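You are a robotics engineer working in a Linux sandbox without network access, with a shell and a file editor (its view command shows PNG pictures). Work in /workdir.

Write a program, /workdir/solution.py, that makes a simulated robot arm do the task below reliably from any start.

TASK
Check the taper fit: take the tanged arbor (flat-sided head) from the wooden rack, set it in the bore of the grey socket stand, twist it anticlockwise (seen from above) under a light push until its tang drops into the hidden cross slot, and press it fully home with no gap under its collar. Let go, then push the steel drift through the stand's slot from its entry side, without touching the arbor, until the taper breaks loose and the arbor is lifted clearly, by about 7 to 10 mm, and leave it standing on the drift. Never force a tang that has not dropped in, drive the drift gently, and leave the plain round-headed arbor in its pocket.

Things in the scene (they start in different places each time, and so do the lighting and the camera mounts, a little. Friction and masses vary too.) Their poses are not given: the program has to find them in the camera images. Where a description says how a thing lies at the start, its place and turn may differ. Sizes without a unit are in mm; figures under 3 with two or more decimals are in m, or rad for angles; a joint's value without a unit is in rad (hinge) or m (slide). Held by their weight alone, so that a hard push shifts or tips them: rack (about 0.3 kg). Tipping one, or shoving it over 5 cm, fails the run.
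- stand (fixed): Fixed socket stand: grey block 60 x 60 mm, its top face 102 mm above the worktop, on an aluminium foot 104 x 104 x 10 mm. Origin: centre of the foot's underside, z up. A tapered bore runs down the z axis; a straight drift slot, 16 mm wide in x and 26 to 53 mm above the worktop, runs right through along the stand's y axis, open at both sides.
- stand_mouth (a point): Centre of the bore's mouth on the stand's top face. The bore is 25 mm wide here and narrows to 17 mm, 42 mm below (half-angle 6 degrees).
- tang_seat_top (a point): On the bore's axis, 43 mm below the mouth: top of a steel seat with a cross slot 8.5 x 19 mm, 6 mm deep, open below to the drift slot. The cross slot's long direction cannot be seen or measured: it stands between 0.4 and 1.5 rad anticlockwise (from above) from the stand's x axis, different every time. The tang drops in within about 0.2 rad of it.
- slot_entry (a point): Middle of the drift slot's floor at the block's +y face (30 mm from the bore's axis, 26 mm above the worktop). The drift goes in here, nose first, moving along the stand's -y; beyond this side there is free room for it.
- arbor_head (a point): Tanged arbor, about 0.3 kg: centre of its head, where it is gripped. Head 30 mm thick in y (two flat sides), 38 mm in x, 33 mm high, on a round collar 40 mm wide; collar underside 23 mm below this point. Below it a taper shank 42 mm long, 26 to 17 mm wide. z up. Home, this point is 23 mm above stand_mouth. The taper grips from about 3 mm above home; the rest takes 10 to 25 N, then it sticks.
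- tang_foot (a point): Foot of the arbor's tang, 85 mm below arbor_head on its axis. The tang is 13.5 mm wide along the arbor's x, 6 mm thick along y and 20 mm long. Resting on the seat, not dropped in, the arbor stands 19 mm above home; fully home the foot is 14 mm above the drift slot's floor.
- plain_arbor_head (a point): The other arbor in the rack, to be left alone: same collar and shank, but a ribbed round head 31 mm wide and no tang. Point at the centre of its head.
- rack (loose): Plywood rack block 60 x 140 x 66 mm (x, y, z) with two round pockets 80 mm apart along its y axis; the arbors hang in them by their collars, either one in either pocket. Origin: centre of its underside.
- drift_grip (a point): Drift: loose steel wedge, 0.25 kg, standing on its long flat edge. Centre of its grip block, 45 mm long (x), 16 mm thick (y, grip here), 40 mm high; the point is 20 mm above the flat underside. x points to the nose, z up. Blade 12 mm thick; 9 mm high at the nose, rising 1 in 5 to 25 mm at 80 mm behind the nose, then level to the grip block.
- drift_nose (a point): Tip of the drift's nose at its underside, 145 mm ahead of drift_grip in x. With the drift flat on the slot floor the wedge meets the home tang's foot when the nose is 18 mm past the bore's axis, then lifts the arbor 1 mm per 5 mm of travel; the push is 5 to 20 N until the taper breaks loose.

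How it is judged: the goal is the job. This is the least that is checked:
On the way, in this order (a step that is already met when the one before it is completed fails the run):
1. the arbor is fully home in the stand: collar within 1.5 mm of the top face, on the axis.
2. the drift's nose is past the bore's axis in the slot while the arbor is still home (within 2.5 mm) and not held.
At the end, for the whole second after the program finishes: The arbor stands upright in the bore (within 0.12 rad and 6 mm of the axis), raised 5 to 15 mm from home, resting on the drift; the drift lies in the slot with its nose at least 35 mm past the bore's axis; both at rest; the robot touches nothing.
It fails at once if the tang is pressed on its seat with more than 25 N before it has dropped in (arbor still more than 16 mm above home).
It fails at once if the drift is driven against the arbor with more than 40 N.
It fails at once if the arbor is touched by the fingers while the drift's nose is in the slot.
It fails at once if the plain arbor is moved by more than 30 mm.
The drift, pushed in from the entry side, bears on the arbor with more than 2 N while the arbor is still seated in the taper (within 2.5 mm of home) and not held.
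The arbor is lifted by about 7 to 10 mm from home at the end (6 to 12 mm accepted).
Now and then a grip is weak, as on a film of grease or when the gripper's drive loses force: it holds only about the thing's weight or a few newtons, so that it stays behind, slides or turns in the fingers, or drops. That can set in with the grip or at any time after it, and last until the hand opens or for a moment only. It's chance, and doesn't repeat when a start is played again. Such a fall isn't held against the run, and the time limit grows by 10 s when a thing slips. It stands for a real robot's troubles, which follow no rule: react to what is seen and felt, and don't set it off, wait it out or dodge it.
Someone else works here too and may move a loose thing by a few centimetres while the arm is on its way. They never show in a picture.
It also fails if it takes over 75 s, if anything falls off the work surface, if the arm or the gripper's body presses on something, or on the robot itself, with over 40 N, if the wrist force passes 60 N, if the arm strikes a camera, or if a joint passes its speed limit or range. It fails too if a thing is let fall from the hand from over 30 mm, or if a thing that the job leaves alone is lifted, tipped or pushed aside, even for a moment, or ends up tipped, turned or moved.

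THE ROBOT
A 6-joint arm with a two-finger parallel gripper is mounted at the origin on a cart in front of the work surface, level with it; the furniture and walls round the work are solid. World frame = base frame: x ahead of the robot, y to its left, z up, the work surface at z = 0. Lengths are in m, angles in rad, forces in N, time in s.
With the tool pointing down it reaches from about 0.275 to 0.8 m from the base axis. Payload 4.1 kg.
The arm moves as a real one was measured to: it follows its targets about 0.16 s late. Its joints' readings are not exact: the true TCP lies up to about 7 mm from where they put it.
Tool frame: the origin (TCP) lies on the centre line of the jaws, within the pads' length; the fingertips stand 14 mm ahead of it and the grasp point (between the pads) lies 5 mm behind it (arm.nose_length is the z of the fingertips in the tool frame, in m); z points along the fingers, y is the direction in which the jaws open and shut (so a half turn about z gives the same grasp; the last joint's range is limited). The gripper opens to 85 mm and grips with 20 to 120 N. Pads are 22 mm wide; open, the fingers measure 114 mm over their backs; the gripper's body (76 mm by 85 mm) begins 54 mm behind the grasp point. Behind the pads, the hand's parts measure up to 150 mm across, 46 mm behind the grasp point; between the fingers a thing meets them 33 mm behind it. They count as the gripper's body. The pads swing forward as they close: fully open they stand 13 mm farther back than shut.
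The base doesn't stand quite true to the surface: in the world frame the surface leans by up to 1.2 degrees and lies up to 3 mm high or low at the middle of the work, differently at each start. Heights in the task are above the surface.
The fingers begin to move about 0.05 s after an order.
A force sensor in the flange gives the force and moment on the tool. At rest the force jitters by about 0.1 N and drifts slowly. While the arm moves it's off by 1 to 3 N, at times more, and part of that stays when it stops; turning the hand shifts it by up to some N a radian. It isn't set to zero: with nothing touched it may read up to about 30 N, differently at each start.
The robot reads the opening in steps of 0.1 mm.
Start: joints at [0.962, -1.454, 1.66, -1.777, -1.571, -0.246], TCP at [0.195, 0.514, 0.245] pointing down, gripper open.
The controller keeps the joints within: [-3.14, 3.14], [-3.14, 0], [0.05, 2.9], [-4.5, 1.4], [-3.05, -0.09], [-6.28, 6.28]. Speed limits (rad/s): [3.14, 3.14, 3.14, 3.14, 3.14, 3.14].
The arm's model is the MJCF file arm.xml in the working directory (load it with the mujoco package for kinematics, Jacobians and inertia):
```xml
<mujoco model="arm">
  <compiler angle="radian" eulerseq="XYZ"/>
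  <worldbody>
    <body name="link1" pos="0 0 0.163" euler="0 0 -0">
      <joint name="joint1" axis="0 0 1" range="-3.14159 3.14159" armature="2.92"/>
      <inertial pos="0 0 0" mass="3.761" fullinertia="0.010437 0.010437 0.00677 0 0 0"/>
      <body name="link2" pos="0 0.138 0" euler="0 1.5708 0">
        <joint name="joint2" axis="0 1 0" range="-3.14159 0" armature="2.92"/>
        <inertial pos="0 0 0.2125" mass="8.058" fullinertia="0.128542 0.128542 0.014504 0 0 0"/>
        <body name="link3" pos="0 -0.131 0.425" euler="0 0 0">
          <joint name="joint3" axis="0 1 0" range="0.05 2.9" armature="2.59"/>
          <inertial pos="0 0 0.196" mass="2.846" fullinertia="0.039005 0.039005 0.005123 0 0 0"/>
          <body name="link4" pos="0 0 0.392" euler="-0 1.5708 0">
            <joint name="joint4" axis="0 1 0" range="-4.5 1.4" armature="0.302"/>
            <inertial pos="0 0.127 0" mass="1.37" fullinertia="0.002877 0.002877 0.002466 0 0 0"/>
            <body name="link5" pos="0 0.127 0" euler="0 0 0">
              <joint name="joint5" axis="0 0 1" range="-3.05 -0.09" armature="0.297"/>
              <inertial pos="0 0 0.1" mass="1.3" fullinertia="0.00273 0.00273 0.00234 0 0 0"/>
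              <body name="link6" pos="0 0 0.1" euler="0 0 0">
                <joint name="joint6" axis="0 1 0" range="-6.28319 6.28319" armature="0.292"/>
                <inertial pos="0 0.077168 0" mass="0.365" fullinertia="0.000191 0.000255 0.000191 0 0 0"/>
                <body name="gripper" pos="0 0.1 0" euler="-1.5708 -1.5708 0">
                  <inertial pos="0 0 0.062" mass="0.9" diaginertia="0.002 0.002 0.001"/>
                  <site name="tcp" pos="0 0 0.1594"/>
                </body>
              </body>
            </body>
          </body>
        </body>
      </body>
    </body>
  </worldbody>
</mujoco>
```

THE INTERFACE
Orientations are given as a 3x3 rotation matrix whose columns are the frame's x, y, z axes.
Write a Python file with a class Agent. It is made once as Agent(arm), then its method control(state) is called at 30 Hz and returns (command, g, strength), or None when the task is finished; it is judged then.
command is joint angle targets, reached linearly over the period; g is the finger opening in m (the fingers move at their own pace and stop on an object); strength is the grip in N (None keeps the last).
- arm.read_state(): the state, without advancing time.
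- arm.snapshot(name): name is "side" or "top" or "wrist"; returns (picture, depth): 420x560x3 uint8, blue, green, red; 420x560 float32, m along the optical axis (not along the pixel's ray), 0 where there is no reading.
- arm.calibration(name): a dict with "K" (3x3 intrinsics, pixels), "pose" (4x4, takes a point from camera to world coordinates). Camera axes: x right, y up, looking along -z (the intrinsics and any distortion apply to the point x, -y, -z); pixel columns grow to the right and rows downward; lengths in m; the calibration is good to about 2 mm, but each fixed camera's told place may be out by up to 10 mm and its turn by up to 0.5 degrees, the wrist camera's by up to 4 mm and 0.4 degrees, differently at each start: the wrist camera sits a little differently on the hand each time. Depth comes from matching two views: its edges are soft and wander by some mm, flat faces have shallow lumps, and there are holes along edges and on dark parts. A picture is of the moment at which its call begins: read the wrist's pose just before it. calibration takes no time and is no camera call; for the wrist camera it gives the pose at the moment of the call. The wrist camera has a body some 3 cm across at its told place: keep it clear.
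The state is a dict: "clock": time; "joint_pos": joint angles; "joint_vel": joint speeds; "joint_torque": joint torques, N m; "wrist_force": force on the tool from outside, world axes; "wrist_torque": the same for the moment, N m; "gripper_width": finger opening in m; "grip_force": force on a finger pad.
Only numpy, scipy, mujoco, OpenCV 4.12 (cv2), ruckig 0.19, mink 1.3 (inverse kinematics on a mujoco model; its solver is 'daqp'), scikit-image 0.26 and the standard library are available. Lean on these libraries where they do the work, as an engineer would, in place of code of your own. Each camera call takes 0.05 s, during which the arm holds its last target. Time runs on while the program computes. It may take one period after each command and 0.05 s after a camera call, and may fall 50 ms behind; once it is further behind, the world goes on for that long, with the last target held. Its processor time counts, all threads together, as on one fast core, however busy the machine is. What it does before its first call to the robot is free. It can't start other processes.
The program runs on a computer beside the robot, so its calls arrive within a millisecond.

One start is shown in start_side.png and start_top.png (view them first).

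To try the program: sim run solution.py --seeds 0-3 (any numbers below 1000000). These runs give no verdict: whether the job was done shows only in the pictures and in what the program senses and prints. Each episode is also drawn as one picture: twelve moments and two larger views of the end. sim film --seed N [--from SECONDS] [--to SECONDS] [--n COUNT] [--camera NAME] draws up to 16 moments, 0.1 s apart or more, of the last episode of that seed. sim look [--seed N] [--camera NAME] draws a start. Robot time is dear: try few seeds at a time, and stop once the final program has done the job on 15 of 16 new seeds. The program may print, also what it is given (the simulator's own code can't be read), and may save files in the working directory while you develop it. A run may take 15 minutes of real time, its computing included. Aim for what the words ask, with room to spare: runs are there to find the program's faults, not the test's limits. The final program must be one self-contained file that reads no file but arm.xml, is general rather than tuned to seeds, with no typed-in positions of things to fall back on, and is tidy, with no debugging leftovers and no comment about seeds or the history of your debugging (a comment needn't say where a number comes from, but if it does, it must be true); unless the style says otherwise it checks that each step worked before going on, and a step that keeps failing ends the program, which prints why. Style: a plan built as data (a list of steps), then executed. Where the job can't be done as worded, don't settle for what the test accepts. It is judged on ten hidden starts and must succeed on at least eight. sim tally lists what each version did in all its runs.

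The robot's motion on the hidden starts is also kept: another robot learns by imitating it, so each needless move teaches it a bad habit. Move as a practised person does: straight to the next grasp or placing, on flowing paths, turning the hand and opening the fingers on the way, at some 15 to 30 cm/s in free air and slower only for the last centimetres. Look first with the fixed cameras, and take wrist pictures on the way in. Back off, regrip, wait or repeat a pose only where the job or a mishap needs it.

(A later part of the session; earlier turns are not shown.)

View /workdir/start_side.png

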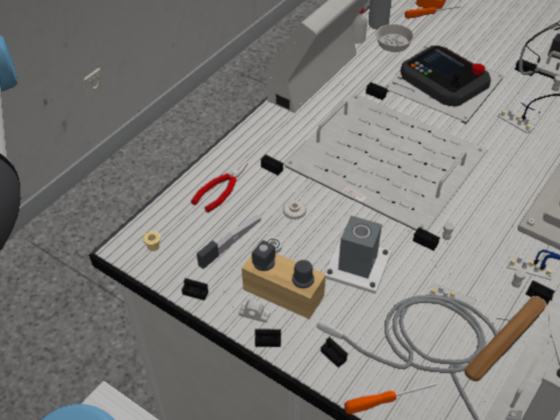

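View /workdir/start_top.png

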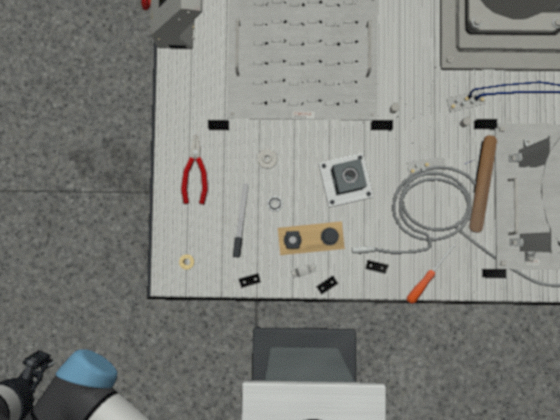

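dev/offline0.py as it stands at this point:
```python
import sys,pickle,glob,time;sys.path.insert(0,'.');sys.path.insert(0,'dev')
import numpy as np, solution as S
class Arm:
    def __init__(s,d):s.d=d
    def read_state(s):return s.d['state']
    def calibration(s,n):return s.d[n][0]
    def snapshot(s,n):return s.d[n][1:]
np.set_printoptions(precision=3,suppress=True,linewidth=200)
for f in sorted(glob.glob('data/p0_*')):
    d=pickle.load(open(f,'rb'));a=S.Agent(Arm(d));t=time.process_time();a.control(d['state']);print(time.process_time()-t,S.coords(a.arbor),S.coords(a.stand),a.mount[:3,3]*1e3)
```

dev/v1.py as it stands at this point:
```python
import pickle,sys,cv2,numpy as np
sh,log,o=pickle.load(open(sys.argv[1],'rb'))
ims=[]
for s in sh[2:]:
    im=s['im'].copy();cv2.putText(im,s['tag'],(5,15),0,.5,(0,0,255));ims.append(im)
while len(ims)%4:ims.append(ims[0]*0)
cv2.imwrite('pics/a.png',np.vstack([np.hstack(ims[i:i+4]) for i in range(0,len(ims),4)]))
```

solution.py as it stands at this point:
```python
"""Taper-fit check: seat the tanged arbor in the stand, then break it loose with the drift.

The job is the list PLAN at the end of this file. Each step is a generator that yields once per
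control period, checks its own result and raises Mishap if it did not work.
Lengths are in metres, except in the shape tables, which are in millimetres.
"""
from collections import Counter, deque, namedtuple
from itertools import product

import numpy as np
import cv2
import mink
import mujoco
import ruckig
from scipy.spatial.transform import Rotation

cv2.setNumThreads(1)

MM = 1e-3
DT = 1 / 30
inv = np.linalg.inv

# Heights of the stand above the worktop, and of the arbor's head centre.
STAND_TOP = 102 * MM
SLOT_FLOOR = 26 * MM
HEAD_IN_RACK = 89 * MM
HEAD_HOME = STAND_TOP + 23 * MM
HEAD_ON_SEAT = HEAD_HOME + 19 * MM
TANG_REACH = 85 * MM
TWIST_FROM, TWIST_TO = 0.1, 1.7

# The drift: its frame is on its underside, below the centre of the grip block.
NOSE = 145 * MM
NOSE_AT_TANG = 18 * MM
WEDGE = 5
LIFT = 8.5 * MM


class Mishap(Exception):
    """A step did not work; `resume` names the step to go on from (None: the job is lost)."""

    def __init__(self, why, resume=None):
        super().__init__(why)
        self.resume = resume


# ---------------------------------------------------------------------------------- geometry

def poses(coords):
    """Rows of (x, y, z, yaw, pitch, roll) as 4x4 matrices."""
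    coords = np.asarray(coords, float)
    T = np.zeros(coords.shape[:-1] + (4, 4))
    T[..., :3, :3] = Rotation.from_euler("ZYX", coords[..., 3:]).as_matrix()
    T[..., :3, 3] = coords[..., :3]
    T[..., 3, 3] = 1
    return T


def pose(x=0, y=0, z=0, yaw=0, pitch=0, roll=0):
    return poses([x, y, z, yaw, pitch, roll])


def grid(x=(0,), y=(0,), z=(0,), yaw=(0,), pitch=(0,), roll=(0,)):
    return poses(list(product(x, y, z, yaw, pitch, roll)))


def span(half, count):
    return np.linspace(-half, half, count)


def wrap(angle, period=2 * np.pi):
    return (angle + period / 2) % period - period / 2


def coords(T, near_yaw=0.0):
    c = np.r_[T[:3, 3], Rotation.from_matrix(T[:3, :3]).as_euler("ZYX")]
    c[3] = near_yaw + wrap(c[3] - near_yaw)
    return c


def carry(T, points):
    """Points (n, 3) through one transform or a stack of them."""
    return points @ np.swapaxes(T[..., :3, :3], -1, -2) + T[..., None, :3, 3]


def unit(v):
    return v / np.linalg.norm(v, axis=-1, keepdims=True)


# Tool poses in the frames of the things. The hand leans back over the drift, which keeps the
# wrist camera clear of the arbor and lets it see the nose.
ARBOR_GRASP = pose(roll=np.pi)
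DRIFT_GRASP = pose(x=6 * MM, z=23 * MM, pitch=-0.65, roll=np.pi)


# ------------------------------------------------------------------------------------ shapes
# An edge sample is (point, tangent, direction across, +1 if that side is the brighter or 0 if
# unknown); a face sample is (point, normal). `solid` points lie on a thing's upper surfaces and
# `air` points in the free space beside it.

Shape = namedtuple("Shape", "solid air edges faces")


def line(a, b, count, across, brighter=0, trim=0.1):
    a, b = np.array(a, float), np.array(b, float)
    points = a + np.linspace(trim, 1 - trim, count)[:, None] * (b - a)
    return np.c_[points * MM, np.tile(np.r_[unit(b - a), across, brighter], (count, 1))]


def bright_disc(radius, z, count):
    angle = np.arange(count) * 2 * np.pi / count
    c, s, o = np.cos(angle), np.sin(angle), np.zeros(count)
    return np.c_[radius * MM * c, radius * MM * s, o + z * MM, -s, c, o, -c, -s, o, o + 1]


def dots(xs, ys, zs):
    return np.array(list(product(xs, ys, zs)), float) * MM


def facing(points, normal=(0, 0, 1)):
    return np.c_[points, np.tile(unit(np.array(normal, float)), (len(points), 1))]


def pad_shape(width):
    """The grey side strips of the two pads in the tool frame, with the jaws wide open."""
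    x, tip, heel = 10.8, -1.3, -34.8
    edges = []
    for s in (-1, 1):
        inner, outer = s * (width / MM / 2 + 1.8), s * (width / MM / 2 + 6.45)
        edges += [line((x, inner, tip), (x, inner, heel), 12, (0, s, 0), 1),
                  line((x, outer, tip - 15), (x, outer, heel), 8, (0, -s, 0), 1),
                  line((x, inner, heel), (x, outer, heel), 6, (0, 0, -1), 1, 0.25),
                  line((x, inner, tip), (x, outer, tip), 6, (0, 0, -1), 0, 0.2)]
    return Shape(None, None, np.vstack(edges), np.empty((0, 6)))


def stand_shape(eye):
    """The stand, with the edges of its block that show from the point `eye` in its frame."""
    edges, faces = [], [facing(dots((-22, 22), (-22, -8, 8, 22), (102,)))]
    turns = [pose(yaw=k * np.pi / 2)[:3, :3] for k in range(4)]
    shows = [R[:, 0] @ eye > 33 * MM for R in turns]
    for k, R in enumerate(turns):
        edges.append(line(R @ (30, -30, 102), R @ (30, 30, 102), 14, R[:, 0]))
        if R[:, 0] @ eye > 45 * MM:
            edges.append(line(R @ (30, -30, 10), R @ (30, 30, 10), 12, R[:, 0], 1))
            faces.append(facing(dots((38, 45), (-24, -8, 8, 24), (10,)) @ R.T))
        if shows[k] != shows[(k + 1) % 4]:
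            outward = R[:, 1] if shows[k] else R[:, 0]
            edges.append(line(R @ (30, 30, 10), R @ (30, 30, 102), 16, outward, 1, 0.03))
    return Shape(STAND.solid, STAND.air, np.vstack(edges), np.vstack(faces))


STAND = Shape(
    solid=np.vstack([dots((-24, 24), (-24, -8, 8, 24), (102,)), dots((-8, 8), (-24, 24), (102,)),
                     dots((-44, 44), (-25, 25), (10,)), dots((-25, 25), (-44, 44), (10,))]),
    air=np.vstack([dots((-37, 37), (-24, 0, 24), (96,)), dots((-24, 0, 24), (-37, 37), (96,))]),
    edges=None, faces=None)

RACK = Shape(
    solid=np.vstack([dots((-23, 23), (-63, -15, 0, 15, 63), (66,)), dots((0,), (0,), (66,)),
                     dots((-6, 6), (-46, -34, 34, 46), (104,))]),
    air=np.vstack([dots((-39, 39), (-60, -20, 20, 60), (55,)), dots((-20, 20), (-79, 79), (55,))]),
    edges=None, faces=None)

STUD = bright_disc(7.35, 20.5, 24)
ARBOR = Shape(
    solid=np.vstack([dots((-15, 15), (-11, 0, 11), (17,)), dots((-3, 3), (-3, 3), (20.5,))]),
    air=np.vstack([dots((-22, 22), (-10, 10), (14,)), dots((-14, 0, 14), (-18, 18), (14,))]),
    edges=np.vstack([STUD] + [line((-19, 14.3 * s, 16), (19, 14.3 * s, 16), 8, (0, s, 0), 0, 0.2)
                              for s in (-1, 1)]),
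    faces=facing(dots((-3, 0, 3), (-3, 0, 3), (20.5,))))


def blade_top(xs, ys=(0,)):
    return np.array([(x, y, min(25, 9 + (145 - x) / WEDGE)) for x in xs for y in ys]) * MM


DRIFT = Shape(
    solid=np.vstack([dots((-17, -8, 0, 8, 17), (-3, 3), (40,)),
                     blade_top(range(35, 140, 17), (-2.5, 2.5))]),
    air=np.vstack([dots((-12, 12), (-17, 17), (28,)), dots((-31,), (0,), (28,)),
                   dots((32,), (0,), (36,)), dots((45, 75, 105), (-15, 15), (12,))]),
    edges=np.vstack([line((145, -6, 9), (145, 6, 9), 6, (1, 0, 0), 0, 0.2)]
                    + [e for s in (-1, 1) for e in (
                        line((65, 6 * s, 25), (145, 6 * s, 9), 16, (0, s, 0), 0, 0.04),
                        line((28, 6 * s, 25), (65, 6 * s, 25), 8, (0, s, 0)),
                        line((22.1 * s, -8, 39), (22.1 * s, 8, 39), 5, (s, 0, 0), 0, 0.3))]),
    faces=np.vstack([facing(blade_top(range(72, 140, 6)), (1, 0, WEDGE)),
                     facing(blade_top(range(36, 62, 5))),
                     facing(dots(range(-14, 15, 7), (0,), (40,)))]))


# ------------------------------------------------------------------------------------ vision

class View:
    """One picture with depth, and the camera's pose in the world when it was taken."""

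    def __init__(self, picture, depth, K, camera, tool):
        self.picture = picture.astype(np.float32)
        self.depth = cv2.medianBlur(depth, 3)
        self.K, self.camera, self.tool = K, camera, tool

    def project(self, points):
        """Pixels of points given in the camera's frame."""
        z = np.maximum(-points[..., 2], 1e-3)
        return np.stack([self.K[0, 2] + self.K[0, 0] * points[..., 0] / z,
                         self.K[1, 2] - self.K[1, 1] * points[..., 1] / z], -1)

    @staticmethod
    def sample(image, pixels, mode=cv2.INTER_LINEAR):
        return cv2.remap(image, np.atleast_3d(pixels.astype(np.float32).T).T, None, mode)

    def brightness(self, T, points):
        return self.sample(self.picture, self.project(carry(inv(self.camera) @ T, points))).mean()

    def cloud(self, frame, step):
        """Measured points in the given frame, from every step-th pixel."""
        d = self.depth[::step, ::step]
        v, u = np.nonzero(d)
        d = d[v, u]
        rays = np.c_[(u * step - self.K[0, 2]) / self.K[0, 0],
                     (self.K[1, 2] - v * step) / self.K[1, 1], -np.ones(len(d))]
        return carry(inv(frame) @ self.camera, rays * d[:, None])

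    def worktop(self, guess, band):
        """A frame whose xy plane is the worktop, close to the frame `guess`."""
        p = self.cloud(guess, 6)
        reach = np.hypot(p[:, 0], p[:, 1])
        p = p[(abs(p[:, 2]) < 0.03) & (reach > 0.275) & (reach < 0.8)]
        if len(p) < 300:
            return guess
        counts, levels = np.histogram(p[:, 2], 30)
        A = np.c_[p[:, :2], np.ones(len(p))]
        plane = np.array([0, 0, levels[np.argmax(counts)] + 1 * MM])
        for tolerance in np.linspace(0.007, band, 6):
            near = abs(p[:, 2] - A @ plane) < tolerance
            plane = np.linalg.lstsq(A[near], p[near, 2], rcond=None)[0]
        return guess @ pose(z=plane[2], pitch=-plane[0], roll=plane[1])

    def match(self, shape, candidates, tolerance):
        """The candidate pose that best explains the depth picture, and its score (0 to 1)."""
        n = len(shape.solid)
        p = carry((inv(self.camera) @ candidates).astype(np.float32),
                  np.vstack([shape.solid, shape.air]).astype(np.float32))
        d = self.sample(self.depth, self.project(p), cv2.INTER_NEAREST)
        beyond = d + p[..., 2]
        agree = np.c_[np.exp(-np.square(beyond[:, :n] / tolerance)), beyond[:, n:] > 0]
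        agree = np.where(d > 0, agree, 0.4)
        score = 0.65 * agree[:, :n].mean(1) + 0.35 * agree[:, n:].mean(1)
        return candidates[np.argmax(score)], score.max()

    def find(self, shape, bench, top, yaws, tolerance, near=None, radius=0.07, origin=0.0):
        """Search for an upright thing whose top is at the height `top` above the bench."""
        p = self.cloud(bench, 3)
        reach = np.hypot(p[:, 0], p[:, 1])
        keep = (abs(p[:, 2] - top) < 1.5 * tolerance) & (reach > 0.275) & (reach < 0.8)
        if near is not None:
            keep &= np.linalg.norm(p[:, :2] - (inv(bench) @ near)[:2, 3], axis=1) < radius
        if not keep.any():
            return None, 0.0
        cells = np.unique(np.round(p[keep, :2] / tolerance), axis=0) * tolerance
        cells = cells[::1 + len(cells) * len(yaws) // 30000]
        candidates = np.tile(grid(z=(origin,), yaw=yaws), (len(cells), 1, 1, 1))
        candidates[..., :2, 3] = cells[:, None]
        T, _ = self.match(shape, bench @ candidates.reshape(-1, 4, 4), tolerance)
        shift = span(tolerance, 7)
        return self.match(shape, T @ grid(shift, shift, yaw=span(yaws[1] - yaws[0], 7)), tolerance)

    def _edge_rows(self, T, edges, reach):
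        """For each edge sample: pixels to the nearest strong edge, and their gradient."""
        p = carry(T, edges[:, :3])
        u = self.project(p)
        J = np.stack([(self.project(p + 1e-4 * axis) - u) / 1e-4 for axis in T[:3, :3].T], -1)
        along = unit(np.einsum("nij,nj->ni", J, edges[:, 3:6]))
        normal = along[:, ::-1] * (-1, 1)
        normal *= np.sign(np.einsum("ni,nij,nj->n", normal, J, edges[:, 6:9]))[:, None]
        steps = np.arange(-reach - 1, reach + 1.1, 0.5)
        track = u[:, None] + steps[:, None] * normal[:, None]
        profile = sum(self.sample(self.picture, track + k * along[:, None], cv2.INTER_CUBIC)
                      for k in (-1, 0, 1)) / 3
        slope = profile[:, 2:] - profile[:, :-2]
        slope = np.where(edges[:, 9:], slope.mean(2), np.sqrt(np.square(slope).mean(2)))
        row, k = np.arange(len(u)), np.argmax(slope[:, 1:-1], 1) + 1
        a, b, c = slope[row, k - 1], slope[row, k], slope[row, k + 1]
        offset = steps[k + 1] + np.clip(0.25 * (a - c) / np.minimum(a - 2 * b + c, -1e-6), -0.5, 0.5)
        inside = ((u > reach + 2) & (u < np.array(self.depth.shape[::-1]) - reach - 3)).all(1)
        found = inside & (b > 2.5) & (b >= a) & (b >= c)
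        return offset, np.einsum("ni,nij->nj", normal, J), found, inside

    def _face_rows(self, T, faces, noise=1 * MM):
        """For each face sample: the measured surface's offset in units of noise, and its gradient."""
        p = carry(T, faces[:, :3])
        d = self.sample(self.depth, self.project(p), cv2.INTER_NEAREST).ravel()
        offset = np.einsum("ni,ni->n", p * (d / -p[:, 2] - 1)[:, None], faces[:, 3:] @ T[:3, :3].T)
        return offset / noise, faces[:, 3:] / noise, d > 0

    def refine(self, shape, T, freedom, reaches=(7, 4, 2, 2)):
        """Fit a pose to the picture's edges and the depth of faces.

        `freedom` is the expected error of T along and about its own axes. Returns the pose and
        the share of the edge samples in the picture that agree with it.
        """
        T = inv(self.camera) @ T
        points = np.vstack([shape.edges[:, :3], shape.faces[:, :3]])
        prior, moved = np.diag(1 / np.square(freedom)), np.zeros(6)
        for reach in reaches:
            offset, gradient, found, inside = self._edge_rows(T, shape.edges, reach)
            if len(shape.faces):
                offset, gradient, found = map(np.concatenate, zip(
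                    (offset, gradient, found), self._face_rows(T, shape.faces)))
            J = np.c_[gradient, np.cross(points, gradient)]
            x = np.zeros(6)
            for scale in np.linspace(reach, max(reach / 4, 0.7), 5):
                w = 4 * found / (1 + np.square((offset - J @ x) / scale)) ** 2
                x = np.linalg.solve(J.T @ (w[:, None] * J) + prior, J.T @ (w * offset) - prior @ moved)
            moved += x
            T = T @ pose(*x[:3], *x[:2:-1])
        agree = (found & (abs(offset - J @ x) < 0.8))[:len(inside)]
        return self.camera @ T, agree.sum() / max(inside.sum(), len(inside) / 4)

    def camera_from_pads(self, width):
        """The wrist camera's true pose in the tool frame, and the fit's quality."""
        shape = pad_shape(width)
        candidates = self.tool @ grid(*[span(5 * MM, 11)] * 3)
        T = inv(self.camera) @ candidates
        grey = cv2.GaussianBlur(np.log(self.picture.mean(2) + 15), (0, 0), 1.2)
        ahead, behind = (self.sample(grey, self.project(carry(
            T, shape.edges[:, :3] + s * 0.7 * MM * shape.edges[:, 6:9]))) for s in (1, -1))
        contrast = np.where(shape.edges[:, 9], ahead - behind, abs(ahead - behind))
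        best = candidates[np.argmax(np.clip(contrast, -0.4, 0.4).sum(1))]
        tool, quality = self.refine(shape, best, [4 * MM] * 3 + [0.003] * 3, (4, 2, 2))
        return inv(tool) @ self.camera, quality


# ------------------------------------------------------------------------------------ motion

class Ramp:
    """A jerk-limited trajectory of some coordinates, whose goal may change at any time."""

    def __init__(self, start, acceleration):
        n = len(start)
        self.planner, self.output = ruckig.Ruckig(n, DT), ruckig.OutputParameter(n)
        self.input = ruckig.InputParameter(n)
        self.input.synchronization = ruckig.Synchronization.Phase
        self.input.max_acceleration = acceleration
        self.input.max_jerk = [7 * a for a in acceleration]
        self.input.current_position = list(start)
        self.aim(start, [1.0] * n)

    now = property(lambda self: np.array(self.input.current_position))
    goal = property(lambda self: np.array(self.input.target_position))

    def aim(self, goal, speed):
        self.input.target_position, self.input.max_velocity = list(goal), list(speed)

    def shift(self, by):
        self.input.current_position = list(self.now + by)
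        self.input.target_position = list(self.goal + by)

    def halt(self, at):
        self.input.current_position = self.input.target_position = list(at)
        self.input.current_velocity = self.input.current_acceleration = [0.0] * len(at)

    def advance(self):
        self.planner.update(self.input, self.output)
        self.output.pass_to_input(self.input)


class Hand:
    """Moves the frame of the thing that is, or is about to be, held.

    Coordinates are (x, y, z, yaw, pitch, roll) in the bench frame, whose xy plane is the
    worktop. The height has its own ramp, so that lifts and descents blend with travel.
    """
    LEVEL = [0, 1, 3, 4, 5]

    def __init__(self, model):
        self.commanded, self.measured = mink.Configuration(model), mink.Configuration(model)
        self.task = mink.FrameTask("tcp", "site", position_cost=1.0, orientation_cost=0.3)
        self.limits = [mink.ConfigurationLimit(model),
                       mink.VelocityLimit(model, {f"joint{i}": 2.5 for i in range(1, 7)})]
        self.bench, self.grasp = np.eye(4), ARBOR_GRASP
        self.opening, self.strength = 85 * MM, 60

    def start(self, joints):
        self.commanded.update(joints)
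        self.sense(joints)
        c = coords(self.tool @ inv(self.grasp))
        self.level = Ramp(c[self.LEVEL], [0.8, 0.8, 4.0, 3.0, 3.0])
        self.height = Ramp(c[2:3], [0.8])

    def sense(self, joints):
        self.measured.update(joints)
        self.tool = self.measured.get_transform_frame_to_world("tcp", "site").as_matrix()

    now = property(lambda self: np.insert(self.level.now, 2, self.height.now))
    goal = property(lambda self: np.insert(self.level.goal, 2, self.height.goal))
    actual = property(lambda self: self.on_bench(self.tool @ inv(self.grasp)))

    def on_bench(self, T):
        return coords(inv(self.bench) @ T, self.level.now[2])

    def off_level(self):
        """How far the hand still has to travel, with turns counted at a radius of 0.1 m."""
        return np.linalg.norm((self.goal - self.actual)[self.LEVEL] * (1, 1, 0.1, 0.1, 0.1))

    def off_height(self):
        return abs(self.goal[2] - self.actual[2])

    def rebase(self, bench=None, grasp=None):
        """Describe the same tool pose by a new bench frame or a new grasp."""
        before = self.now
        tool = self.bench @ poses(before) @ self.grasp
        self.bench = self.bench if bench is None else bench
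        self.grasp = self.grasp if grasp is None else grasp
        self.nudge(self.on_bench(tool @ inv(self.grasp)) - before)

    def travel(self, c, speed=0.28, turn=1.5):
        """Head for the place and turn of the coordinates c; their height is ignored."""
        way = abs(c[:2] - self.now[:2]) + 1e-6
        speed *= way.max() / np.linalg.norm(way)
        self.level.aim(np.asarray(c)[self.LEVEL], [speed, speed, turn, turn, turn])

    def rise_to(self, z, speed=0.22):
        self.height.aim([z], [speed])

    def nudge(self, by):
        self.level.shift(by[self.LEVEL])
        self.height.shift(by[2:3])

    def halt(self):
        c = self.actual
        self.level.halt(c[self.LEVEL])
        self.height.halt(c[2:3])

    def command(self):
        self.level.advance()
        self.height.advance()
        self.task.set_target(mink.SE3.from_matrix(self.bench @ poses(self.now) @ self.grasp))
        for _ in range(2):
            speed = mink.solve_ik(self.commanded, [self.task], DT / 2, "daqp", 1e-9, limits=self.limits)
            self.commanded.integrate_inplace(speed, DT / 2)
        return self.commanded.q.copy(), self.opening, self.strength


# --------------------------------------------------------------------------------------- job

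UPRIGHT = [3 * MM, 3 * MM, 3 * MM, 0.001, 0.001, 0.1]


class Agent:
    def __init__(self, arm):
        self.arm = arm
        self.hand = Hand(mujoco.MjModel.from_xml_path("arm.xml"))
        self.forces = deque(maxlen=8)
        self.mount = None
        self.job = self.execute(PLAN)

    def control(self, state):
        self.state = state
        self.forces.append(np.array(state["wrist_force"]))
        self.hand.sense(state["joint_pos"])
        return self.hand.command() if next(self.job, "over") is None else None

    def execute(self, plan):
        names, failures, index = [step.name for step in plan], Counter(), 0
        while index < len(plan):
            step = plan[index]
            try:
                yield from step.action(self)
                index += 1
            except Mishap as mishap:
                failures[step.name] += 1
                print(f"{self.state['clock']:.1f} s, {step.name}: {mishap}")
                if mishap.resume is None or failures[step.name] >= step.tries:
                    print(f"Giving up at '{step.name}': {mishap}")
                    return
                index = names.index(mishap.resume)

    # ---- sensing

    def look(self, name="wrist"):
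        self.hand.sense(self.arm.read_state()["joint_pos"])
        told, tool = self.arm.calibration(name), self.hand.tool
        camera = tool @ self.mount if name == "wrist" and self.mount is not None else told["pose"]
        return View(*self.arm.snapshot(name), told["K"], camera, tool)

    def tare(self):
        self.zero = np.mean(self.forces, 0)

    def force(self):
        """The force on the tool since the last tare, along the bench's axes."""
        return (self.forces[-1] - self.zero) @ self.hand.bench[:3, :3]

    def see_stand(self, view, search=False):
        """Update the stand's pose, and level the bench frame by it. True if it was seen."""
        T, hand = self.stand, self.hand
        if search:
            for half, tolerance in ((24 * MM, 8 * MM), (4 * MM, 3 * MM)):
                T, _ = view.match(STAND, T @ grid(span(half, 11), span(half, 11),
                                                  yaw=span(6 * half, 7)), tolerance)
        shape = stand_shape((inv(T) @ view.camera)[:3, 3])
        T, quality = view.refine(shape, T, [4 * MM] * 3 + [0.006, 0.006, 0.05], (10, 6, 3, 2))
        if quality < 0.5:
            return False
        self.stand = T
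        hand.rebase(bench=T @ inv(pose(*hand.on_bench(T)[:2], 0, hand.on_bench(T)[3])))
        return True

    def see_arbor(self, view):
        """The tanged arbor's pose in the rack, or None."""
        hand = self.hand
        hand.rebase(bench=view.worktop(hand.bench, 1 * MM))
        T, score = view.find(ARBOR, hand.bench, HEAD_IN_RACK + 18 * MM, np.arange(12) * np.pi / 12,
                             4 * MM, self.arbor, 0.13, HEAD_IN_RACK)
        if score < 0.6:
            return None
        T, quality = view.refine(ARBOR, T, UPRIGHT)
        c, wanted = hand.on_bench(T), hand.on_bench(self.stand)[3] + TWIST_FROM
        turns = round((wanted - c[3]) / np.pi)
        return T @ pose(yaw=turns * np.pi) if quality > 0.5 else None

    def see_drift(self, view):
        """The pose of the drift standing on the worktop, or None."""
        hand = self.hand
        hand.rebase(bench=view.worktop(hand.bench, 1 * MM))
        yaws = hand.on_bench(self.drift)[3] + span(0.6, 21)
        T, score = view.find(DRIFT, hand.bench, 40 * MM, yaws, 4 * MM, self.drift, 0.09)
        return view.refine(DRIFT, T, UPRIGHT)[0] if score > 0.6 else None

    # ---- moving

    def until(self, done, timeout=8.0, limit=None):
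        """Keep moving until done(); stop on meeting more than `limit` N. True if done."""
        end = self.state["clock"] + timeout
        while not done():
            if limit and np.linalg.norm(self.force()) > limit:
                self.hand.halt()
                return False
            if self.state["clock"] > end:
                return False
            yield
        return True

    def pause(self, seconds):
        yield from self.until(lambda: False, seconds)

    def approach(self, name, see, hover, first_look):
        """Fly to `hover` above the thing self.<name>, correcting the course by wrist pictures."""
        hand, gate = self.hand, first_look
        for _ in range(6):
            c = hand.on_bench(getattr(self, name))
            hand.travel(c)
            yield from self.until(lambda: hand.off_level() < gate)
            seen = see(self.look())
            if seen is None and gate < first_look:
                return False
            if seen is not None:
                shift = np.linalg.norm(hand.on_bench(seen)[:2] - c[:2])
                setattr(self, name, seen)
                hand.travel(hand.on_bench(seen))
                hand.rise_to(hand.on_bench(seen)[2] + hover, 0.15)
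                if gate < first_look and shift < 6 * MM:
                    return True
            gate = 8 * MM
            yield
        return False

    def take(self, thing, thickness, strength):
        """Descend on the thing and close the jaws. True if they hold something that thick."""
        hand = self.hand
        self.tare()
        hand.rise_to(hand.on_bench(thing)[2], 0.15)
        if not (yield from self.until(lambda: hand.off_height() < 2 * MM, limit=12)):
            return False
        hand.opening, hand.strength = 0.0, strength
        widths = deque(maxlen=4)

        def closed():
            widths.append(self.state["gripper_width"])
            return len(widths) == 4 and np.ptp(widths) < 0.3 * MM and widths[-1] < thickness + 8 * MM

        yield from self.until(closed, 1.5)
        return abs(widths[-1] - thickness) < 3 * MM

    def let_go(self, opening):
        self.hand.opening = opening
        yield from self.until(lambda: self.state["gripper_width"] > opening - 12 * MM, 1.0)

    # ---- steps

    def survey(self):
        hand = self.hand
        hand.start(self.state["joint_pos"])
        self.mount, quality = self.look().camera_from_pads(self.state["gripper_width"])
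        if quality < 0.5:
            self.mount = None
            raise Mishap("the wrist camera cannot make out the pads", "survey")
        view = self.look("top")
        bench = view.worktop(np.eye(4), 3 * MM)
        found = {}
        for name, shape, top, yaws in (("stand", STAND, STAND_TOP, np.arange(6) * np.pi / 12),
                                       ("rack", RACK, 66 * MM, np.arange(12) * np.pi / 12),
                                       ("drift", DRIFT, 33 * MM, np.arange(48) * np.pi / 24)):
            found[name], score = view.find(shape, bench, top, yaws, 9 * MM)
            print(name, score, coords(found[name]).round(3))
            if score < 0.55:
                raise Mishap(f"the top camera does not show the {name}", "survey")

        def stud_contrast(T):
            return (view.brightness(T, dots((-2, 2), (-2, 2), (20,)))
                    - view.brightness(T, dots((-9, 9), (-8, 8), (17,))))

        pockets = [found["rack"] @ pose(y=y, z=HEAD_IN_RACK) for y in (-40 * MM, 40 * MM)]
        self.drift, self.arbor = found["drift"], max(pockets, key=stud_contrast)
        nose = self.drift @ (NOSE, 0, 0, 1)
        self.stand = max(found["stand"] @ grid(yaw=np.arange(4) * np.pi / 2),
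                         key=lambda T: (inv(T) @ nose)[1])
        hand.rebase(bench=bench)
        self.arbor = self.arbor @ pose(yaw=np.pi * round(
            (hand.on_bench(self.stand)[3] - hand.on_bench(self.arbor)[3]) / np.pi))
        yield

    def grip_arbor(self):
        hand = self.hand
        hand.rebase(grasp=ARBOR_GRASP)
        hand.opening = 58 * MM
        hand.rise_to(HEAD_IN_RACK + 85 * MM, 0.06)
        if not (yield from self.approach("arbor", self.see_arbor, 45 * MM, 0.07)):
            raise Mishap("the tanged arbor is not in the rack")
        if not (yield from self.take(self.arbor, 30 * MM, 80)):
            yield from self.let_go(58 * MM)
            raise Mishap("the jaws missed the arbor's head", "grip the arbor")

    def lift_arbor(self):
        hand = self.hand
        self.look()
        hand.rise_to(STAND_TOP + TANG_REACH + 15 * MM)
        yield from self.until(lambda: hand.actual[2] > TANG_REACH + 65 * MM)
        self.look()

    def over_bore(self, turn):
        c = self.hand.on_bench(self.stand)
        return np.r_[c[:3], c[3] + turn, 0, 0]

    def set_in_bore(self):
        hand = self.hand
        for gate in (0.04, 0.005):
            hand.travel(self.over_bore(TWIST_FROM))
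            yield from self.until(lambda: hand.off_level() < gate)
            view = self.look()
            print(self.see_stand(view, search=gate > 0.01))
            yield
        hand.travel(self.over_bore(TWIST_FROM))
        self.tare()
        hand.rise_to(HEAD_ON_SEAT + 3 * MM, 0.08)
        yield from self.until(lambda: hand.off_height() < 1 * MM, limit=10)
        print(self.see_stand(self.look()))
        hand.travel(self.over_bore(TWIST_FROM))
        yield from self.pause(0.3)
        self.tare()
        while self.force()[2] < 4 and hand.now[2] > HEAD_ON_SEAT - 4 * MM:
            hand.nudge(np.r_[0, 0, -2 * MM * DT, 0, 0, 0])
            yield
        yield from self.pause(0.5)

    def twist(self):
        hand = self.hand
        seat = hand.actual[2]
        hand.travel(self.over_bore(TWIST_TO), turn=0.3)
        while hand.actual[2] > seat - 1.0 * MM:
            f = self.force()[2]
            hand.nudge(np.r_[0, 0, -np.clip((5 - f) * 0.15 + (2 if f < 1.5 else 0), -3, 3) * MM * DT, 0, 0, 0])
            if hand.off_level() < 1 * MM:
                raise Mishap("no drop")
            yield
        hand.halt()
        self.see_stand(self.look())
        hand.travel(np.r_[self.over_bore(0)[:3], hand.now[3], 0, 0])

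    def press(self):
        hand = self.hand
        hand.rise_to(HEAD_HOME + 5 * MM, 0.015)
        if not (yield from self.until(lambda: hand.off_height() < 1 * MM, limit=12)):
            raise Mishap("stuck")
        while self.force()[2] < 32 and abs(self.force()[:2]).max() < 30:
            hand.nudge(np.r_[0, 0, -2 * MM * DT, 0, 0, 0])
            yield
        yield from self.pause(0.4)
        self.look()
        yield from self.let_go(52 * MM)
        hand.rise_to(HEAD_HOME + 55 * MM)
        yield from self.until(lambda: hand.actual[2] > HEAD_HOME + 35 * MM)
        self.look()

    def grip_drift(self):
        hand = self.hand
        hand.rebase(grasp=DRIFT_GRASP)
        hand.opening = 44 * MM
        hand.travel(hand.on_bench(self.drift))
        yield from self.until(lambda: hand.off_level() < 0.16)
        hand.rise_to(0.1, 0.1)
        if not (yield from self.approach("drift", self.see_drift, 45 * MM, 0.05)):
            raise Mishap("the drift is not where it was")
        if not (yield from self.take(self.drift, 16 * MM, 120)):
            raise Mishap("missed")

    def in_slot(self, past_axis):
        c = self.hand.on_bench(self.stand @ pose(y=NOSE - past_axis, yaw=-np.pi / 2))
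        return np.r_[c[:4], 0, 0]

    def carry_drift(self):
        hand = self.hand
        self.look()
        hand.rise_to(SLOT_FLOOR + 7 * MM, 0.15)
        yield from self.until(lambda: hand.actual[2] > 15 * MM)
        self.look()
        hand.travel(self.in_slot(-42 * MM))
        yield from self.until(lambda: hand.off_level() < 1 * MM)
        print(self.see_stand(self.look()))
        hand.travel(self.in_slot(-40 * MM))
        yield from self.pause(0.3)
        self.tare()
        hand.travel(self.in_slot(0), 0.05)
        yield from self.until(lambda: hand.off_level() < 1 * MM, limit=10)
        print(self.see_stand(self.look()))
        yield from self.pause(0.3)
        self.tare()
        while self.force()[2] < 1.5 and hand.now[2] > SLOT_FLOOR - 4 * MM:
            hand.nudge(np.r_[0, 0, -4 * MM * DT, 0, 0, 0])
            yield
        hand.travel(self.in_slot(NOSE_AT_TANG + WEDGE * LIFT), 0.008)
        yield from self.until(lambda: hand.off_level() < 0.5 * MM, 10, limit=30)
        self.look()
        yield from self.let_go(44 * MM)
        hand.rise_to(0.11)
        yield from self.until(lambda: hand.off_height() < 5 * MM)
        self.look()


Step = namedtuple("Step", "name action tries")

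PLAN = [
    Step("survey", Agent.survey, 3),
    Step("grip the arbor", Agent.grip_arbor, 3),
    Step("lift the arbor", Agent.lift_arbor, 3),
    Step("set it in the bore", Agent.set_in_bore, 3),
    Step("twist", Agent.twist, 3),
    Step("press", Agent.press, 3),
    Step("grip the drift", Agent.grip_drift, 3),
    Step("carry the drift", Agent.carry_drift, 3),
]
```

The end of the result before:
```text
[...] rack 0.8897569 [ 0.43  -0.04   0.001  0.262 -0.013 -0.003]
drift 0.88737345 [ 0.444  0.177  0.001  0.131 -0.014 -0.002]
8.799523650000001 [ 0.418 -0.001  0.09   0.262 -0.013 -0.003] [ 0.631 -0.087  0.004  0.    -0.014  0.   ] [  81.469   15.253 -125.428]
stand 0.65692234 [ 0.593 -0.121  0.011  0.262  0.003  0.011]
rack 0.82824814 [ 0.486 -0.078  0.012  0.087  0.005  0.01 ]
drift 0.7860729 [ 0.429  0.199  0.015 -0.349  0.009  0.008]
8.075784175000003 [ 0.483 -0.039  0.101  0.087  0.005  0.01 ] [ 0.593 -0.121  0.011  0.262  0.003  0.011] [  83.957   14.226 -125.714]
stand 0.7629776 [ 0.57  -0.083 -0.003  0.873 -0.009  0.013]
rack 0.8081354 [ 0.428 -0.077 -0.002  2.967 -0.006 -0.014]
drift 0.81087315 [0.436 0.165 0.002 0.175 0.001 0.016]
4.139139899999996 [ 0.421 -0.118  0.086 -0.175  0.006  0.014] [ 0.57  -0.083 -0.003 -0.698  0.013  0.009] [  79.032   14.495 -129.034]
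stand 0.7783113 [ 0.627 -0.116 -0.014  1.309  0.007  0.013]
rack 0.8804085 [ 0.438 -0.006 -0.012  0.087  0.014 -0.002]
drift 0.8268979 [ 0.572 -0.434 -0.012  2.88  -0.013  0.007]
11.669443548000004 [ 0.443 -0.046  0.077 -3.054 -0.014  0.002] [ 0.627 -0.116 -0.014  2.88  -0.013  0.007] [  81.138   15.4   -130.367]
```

```bash
cd /workdir; python -m cProfile -s tottime dev/offline0.py | grep -A22 "function calls"; python -c "
import numpy as np,time
for i in range(4):
    t=time.process_time();a=np.ones(5_000_000);print(time.process_time()-t)
"; env | grep -i -E "thread|malloc"
```

```text
         610627 function calls (594343 primitive calls) in 31.883 seconds

   Ordered by: internal time

   ncalls  tottime  percall  cumtime  percall filename:lineno(function)
      162   13.070    0.081   13.070    0.081 shape_base.py:380(stack)
      144    8.435    0.059   21.506    0.149 solution.py:203(project)
      114    6.434    0.056    6.435    0.056 solution.py:81(carry)
       36    1.484    0.041   27.858    0.774 solution.py:240(match)
       18    0.385    0.021   28.304    1.572 solution.py:252(find)
        6    0.344    0.057    2.065    0.344 solution.py:321(camera_from_pads)
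    82/79    0.208    0.003    0.214    0.003 {built-in method _imp.create_dynamic}
      864    0.142    0.000    0.142    0.000 {method 'read' of '_io.BufferedReader' objects}
      473    0.101    0.000    0.101    0.000 {built-in method marshal.loads}
        6    0.093    0.015    0.093    0.015 {built-in method _pickle.load}
      813    0.089    0.000    0.089    0.000 {method 'astype' of 'numpy.ndarray' objects}
       73    0.065    0.001    0.065    0.001 {built-in method posix.listdir}
    82/65    0.056    0.001    0.200    0.003 {built-in method _imp.exec_dynamic}
       12    0.043    0.004    0.043    0.004 {medianBlur}
      667    0.042    0.000    0.042    0.000 {method 'reduce' of 'numpy.ufunc' objects}
      104    0.030    0.000    0.039    0.000 solution.py:49(poses)
      126    0.024    0.000    0.024    0.000 {remap}
     2830    0.015    0.000    0.015    0.000 {built-in method posix.stat}
0.455223309
4.345764291
0.010795872000000095
0.01192172500000055
```

```bash
cd /workdir; python - <<'E'
s=open('solution.py').read()
a=s.index('    def match(self, shape');b=s.index('    def find(self, shape')
s=s[:a]+'''    def probe(self, image, candidates, points, mode=cv2.INTER_NEAREST):
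        """The image's values at the points, and the points' depths, for each candidate pose."""
        P = (self.K * (1, -1, -1)) @ inv(self.camera)[:3]
        rows = (P @ candidates).astype(np.float32).swapaxes(0, 1)
        u, v, z = rows @ np.vstack([points.T, np.ones(len(points))]).astype(np.float32)
        return cv2.remap(image, u / z, v / z, mode), z

    def match(self, shape, candidates, tolerance):
        """The candidate pose that best explains the depth picture, and its score (0 to 1)."""
        n, points, scores = len(shape.solid), np.vstack([shape.solid, shape.air]), []
        for batch in np.array_split(candidates, 1 + len(candidates) // 1000):
            d, z = self.probe(self.depth, batch, points)
            agree = np.hstack([1 / (1 + np.square(np.square((d - z)[:, :n] / tolerance))), (d > z)[:, n:]])
            agree[d == 0] = 0.4
            scores.append(0.65 * agree[:, :n].mean(1) + 0.35 * agree[:, n:].mean(1))
        scores = np.concatenate(scores)
        return candidates[np.argmax(scores)], scores.max()

'''+s[b:]
s=s.replace('''        T = inv(self.camera) @ candidates
        grey''','''        grey''').replace('''        ahead, behind = (self.sample(grey, self.project(carry(
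            T, shape.edges[:, :3] + s * 0.7 * MM * shape.edges[:, 6:9]))) for s in (1, -1))
''','''        ahead, behind = (self.probe(grey, candidates, shape.edges[:, :3] + s * shape.edges[:, 6:9],
                                    cv2.INTER_LINEAR)[0] for s in (0.7 * MM, -0.7 * MM))
''').replace("len(yaws) // 30000]","len(yaws) // 25000]")
open('solution.py','w').write(s)
E
python -m cProfile -s tottime dev/offline0.py | grep -B30 -A14 "function calls"
cat > dev/v8.py <<'E'
import sys,pickle,glob,time;sys.path.insert(0,'.')
import numpy as np, solution as S, cv2
r=[]
for f in sorted(glob.glob('data/p0_*')):
    d=pickle.load(open(f,'rb'));r.append(d['top'][1])
cv2.imwrite('pics/a.png',np.vstack([np.hstack(r[:3]),np.hstack(r[3:])]))
E
python dev/v8.py
```

View /workdir/pics/a.png

```text
stand 0.7730377 [ 0.637 -0.133  0.007  0.698 -0.015  0.009]
rack 0.91427386 [ 0.519 -0.03   0.008  0.087 -0.007  0.016]
drift 0.9002415 [ 0.462  0.162  0.011  0.    -0.006  0.016]
0.07502569800000014 [ 0.515  0.008  0.098  0.087 -0.007  0.016] [ 0.637 -0.133  0.007  0.698 -0.015  0.009] [  85.225   15.129 -127.354]
stand 0.8584441 [ 0.627 -0.045 -0.009  0.     0.019  0.006]
rack 0.90901244 [ 0.45   0.057 -0.005  0.087  0.018  0.007]
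drift 0.9325192 [ 0.459  0.216 -0.005 -0.044  0.019  0.005]
0.0769591719999998 [0.455 0.017 0.083 0.087 0.018 0.007] [ 0.627 -0.045 -0.009  0.     0.019  0.006] [  83.482   18.336 -126.304]
stand 0.82117283 [ 0.631 -0.087  0.004  0.    -0.014  0.   ]
rack 0.959371 [ 0.43  -0.04   0.001  0.175 -0.014 -0.002]
drift 0.926087 [ 0.444  0.179  0.001  0.087 -0.014 -0.001]
0.07336556799999983 [ 0.422 -0.     0.09   0.175 -0.014 -0.002] [ 0.631 -0.087  0.004  0.    -0.014  0.   ] [  81.469   15.253 -125.428]
stand 0.6916782 [ 0.593 -0.121  0.011  0.262  0.003  0.011]
rack 0.86866105 [ 0.486 -0.078  0.012  0.087  0.005  0.01 ]
drift 0.869758 [ 0.429  0.199  0.015 -0.349  0.009  0.008]
1.0562884699999997 [ 0.483 -0.039  0.101  0.087  0.005  0.01 ] [ 0.593 -0.121  0.011  0.262  0.003  0.011] [  83.957   14.226 -125.714]
stand 0.7986611 [ 0.57  -0.083 -0.003  0.873 -0.009  0.013]
rack 0.86913204 [ 0.428 -0.074 -0.002  3.054 -0.005 -0.015]
drift 0.87770367 [0.438 0.168 0.002 0.175 0.001 0.016]
2.0258827360000002 [ 0.425 -0.115  0.086 -0.087  0.005  0.015] [ 0.57  -0.083 -0.003 -0.698  0.013  0.009] [  79.032   14.495 -129.034]
stand 0.8271866 [ 0.62  -0.118 -0.014  1.484  0.004  0.014]
rack 0.9269873 [ 0.438 -0.009 -0.012  0.087  0.014 -0.002]
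drift 0.8746155 [ 0.572 -0.434 -0.012  2.88  -0.013  0.007]
2.329723905 [ 0.443 -0.049  0.077 -3.054 -0.014  0.002] [ 0.62  -0.118 -0.014  3.054 -0.014  0.004] [  81.138   15.4   -130.367]
         622543 function calls (606258 primitive calls) in 7.177 seconds

   Ordered by: internal time

   ncalls  tottime  percall  cumtime  percall filename:lineno(function)
       18    1.283    0.071    2.712    0.151 solution.py:258(find)
       79    1.236    0.016    1.236    0.016 {method 'repeat' of 'numpy.ndarray' objects}
     1209    0.710    0.001    0.710    0.001 {method 'astype' of 'numpy.ndarray' objects}
        6    0.541    0.090    1.798    0.300 solution.py:327(camera_from_pads)
      186    0.487    0.003    0.743    0.004 solution.py:240(probe)
      943    0.415    0.000    0.415    0.000 {method 'reduce' of 'numpy.ufunc' objects}
       12    0.372    0.031    0.372    0.031 {medianBlur}
       12    0.311    0.026    0.312    0.026 configuration.py:64(__init__)
      264    0.239    0.001    0.239    0.001 {remap}
    82/79    0.173    0.002    0.177    0.002 {built-in method _imp.create_dynamic}
```

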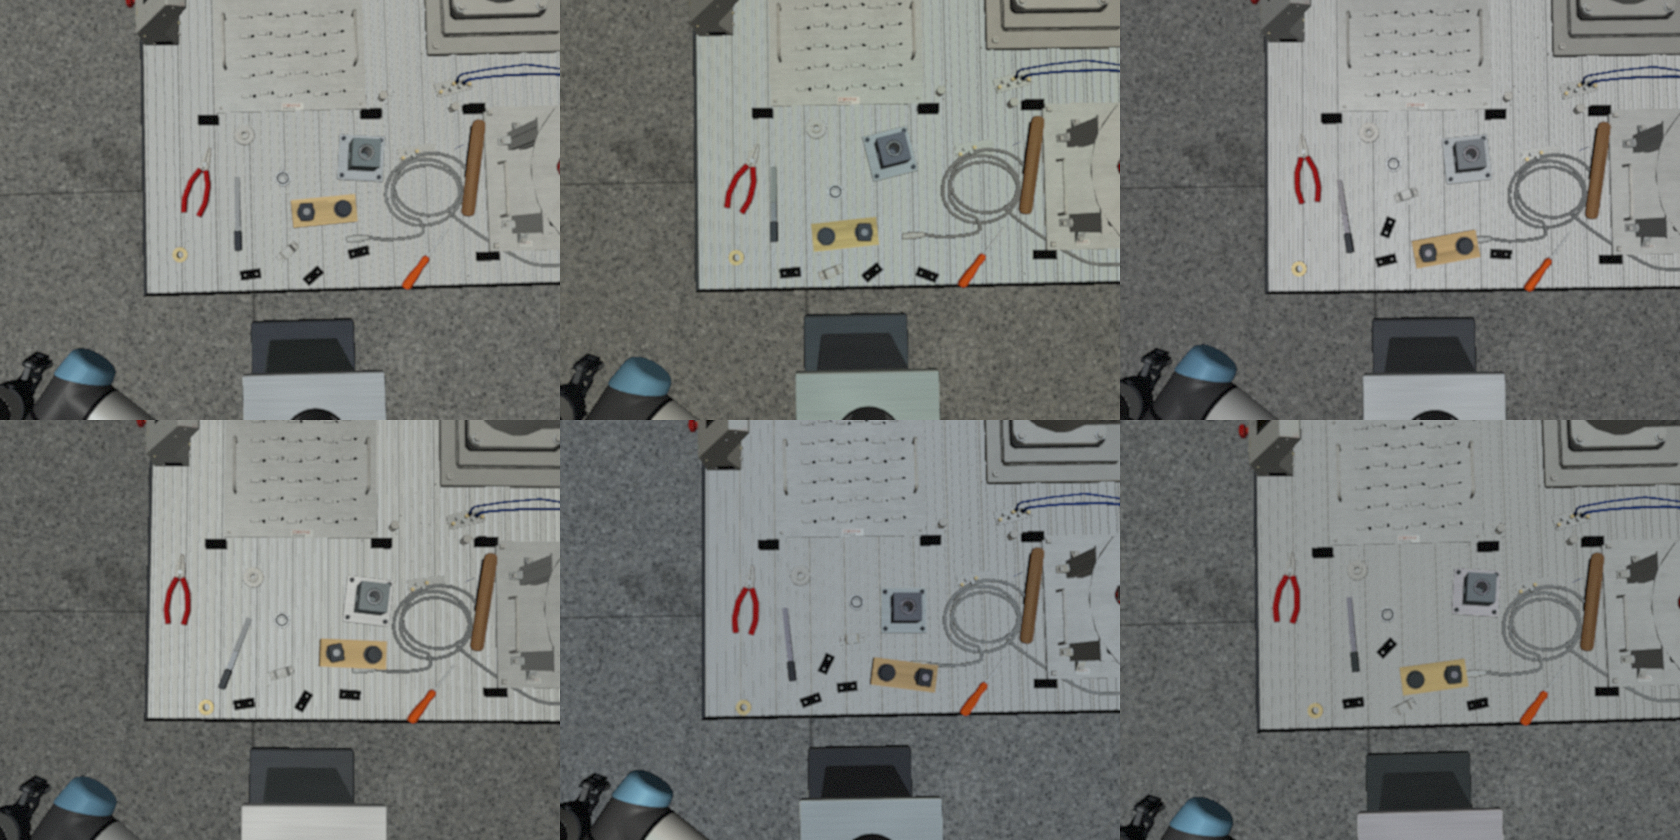

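```bash
cd /workdir; python - <<'E'
s=open('solution.py').read()
s=s.replace('''# `air` points in the free space beside it.

Shape = namedtuple("Shape", "solid air edges faces")''','''# `air` points in the free space beside it; each `dark` point looks darker than its `light` one.

Shape = namedtuple("Shape", "edges faces solid air dark light",
                   defaults=[None, np.empty((0, 6)), None, None, None, None])''')
s=s.replace("return Shape(None, None, np.vstack(edges), np.empty((0, 6)))","return Shape(np.vstack(edges))")
s=s.replace("return Shape(STAND.solid, STAND.air, np.vstack(edges), np.vstack(faces))","return Shape(np.vstack(edges), np.vstack(faces))")
s=s.replace('''(-37, 37), (96,))]),
    edges=None, faces=None)''','''(-37, 37), (96,))]),
    dark=np.tile(dots((-42, 42), (-42, 42), (12,)), (2, 1)),
    light=np.vstack([dots((-43, 43), (-30, 30), (10,)), dots((-30, 30), (-43, 43), (10,))]))''')
s=s.replace('''(-79, 79), (55,))]),
    edges=None, faces=None)''','''(-79, 79), (55,))]),
    dark=dots((-11, 11), (-49, -31, 31, 49), (104,)),
    light=dots((-24, 24), (-62, -14, 14, 62), (66,)))''')
s=s.replace('''    edges=np.vstack([STUD]''','''    dark=dots((-9, 9), (-8, 8), (17,)),
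    light=dots((-2, 2), (-2, 2), (20.5,)),
    edges=np.vstack([STUD]''')
s=s.replace('''    edges=np.vstack([line((145, -6''','''    dark=dots((-15, 15), (-3, 3), (40,)),
    light=np.vstack([blade_top((40, 55)), dots((0,), (-24, 24), (0,))]),
    edges=np.vstack([line((145, -6''')
s=s.replace('''        self.depth = cv2''','''        self.shade = np.log(np.maximum(np.maximum(*self.picture.T[:2]), self.picture.T[2]).T + 15)
        self.depth = cv2''')
s=s.replace('''            scores.append(0.65 * agree[:, :n].mean(1) + 0.35 * agree[:, n:].mean(1))
''','''            light, dark = (self.probe(self.shade, batch, p, cv2.INTER_LINEAR)[0]
                           for p in (shape.light, shape.dark))
            contrast = np.clip((light - dark) / 0.4, 0, 1)
            scores.append(0.5 * agree[:, :n].mean(1) + 0.25 * agree[:, n:].mean(1)
                          + 0.25 * contrast.mean(1))
''').replace("best explains the depth picture","best explains the view")
s=s.replace('''    def brightness(self, T, points):
        return self.sample(self.picture, self.project(carry(inv(self.camera) @ T, points))).mean()

''','')
s=s.replace('''            return (view.brightness(T, dots((-2, 2), (-2, 2), (20,)))
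                    - view.brightness(T, dots((-9, 9), (-8, 8), (17,))))
''','''            light, dark = (view.probe(view.shade, T[None], p)[0] for p in (ARBOR.light, ARBOR.dark))
            return light.mean() - dark.mean()
''')
s=s.replace("cv2.GaussianBlur(np.log(self.picture.mean(2) + 15), (0, 0), 1.2)","cv2.GaussianBlur(self.shade, (0, 0), 1.2)")
s=s.replace('''        return self.match(shape, T @ grid(shift, shift, yaw=span(yaws[1] - yaws[0], 7)), tolerance)''','''        return self.match(shape, T @ grid(shift, shift, yaw=span(yaws[1] - yaws[0], 9)), tolerance)''')
s=s.replace('''        cells = np.unique(np.round(p[keep, :2] / tolerance), axis=0) * tolerance
''','''        cells = np.unique(np.round(p[keep, :2] / tolerance * 1.5), axis=0) * tolerance / 1.5
''').replace("np.arange(6) * np.pi / 12","np.arange(12) * np.pi / 24")
s=s.replace('''        self.job = self.execute(PLAN)
''','''        self.job = self.execute(PLAN)
        for _ in range(2):  # grow the heap now: fresh memory is slow once the clock runs
            np.ones(30_000_000, np.uint8)
''')
open('solution.py','w').write(s)
E
python dev/offline0.py
cat > dev/mk.py <<'E'
# builds dev/run.py = solution + recorder
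s=open('/workdir/solution.py').read()
s+='''

import pickle, os, time
_Base=Agent
class Agent(_Base):
    def __init__(s,arm):
        s._im=np.ones((70,420,560,3),np.uint8);s._dp=np.ones((70,420,560),np.float32);s._shots=[];s._log=[]
        s._keep=[np.ones(1000) for _ in range(2000)];s._keep=None
        super().__init__(arm)
    def _where(s):
        g=s.job;n=[]
        while g is not None and hasattr(g,'gi_code'): n.append(g.gi_code.co_name);g=g.gi_yieldfrom
        return '/'.join(n[1:])
    def look(s,name='wrist'):
        import sys
        v=super().look(name);k=len(s._shots)
        if k<70:
            s._im[k]=v.picture;s._dp[k]=v.depth
            f=sys._getframe(1);n=[]
            while f and f.f_code.co_name!='execute': n.append(f.f_code.co_name);f=f.f_back
            s._shots.append(dict(tag='/'.join(n[::-1]),t=s.state['clock'],K=v.K,camera=v.camera,tool=v.tool,bench=s.hand.bench,grasp=s.hand.grasp,width=s.state['gripper_width'],**{a:getattr(s,a,None) for a in('stand','arbor','drift','rack')}))
        return v
    def control(s,st):
        t=time.process_time()
        try: r=super().control(st)
        except Exception:
            import traceback;print(traceback.format_exc());r=None
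        h=s.hand
        s._log.append(dict(t=st['clock'],w=s._where(),now=h.now,act=h.actual,F=st['wrist_force'],M=st['wrist_torque'],zero=getattr(s,'zero',np.zeros(3)),g=st['gripper_width'],gf=st['grip_force'],q=st['joint_pos'],tool=h.tool,cpu=time.process_time()-t))
        if r is None:
            n=len(s._shots);name='/workdir/data/r_%d.pkl'%abs(s._log[0]['F'][0]*1e4)
            print('log',name,'end %.1f'%st['clock'])
            pickle.dump((s._shots,s._log,s._im[:n],s._dp[:n].astype(np.float32)),open(name,'wb'))
        return r
'''
open('/workdir/dev/run.py','w').write(s)
E
python dev/mk.py
```

```text
stand 0.80373824 [ 0.639 -0.12   0.008 -0.098 -0.004  0.017]
rack 0.94136345 [ 0.519 -0.03   0.008  0.065 -0.007  0.016]
drift 0.9232627 [ 0.462  0.162  0.011  0.    -0.006  0.016]
0.060707100000000125 [ 0.516  0.008  0.098  0.065 -0.007  0.016] [ 0.639 -0.12   0.008 -0.098 -0.004  0.017] [  85.225   15.129 -127.354]
stand 0.87222165 [ 0.629 -0.05  -0.009  0.196  0.017  0.009]
rack 0.9181096 [ 0.447  0.057 -0.005  0.065  0.018  0.007]
drift 0.92493427 [ 0.459  0.213 -0.005  0.     0.019  0.006]
0.06505751100000001 [0.451 0.017 0.083 0.065 0.018 0.007] [ 0.629 -0.05  -0.009  0.196  0.017  0.009] [  83.482   18.336 -126.304]
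stand 0.82617235 [ 0.631 -0.087  0.004  0.098 -0.014 -0.001]
rack 0.97200483 [ 0.43  -0.038  0.001  0.196 -0.014 -0.003]
drift 0.94995046 [ 0.447  0.177  0.001  0.131 -0.014 -0.002]
0.08582722300000079 [ 0.421  0.001  0.09   0.196 -0.014 -0.003] [ 0.631 -0.087  0.004  0.098 -0.014 -0.001] [  81.469   15.253 -125.428]
stand 0.65468866 [ 0.602 -0.121  0.011  0.262  0.003  0.011]
rack 0.9014002 [ 0.486 -0.075  0.012  0.065  0.005  0.01 ]
drift 0.9000865 [ 0.43   0.2    0.015 -0.36   0.009  0.007]
0.0735840930000009 [ 0.484 -0.036  0.101  0.065  0.005  0.01 ] [ 0.602 -0.121  0.011  0.262  0.003  0.011] [  83.957   14.226 -125.714]
stand 0.79457015 [ 0.571 -0.083 -0.003  1.538 -0.015  0.004]
rack 0.9031265 [ 0.425 -0.075 -0.002  3.011 -0.006 -0.015]
drift 0.89753306 [0.441 0.171 0.002 0.131 0.002 0.016]
0.07719709799999919 [ 0.42  -0.116  0.086 -0.131  0.006  0.015] [ 0.571 -0.083 -0.003 -0.033  0.004  0.015] [  79.032   14.495 -129.034]
stand 0.6448319 [ 0.622 -0.11  -0.014  0.     0.014 -0.003]
rack 0.974278 [ 0.438 -0.009 -0.012  0.065  0.014 -0.002]
drift 0.9028529 [ 0.474  0.162 -0.013  0.065  0.014 -0.002]
0.0638038139999999 [ 0.442 -0.049  0.077  0.065  0.014 -0.002] [ 0.622 -0.11  -0.014  0.     0.014 -0.003] [  81.138   15.4   -130.367]
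```

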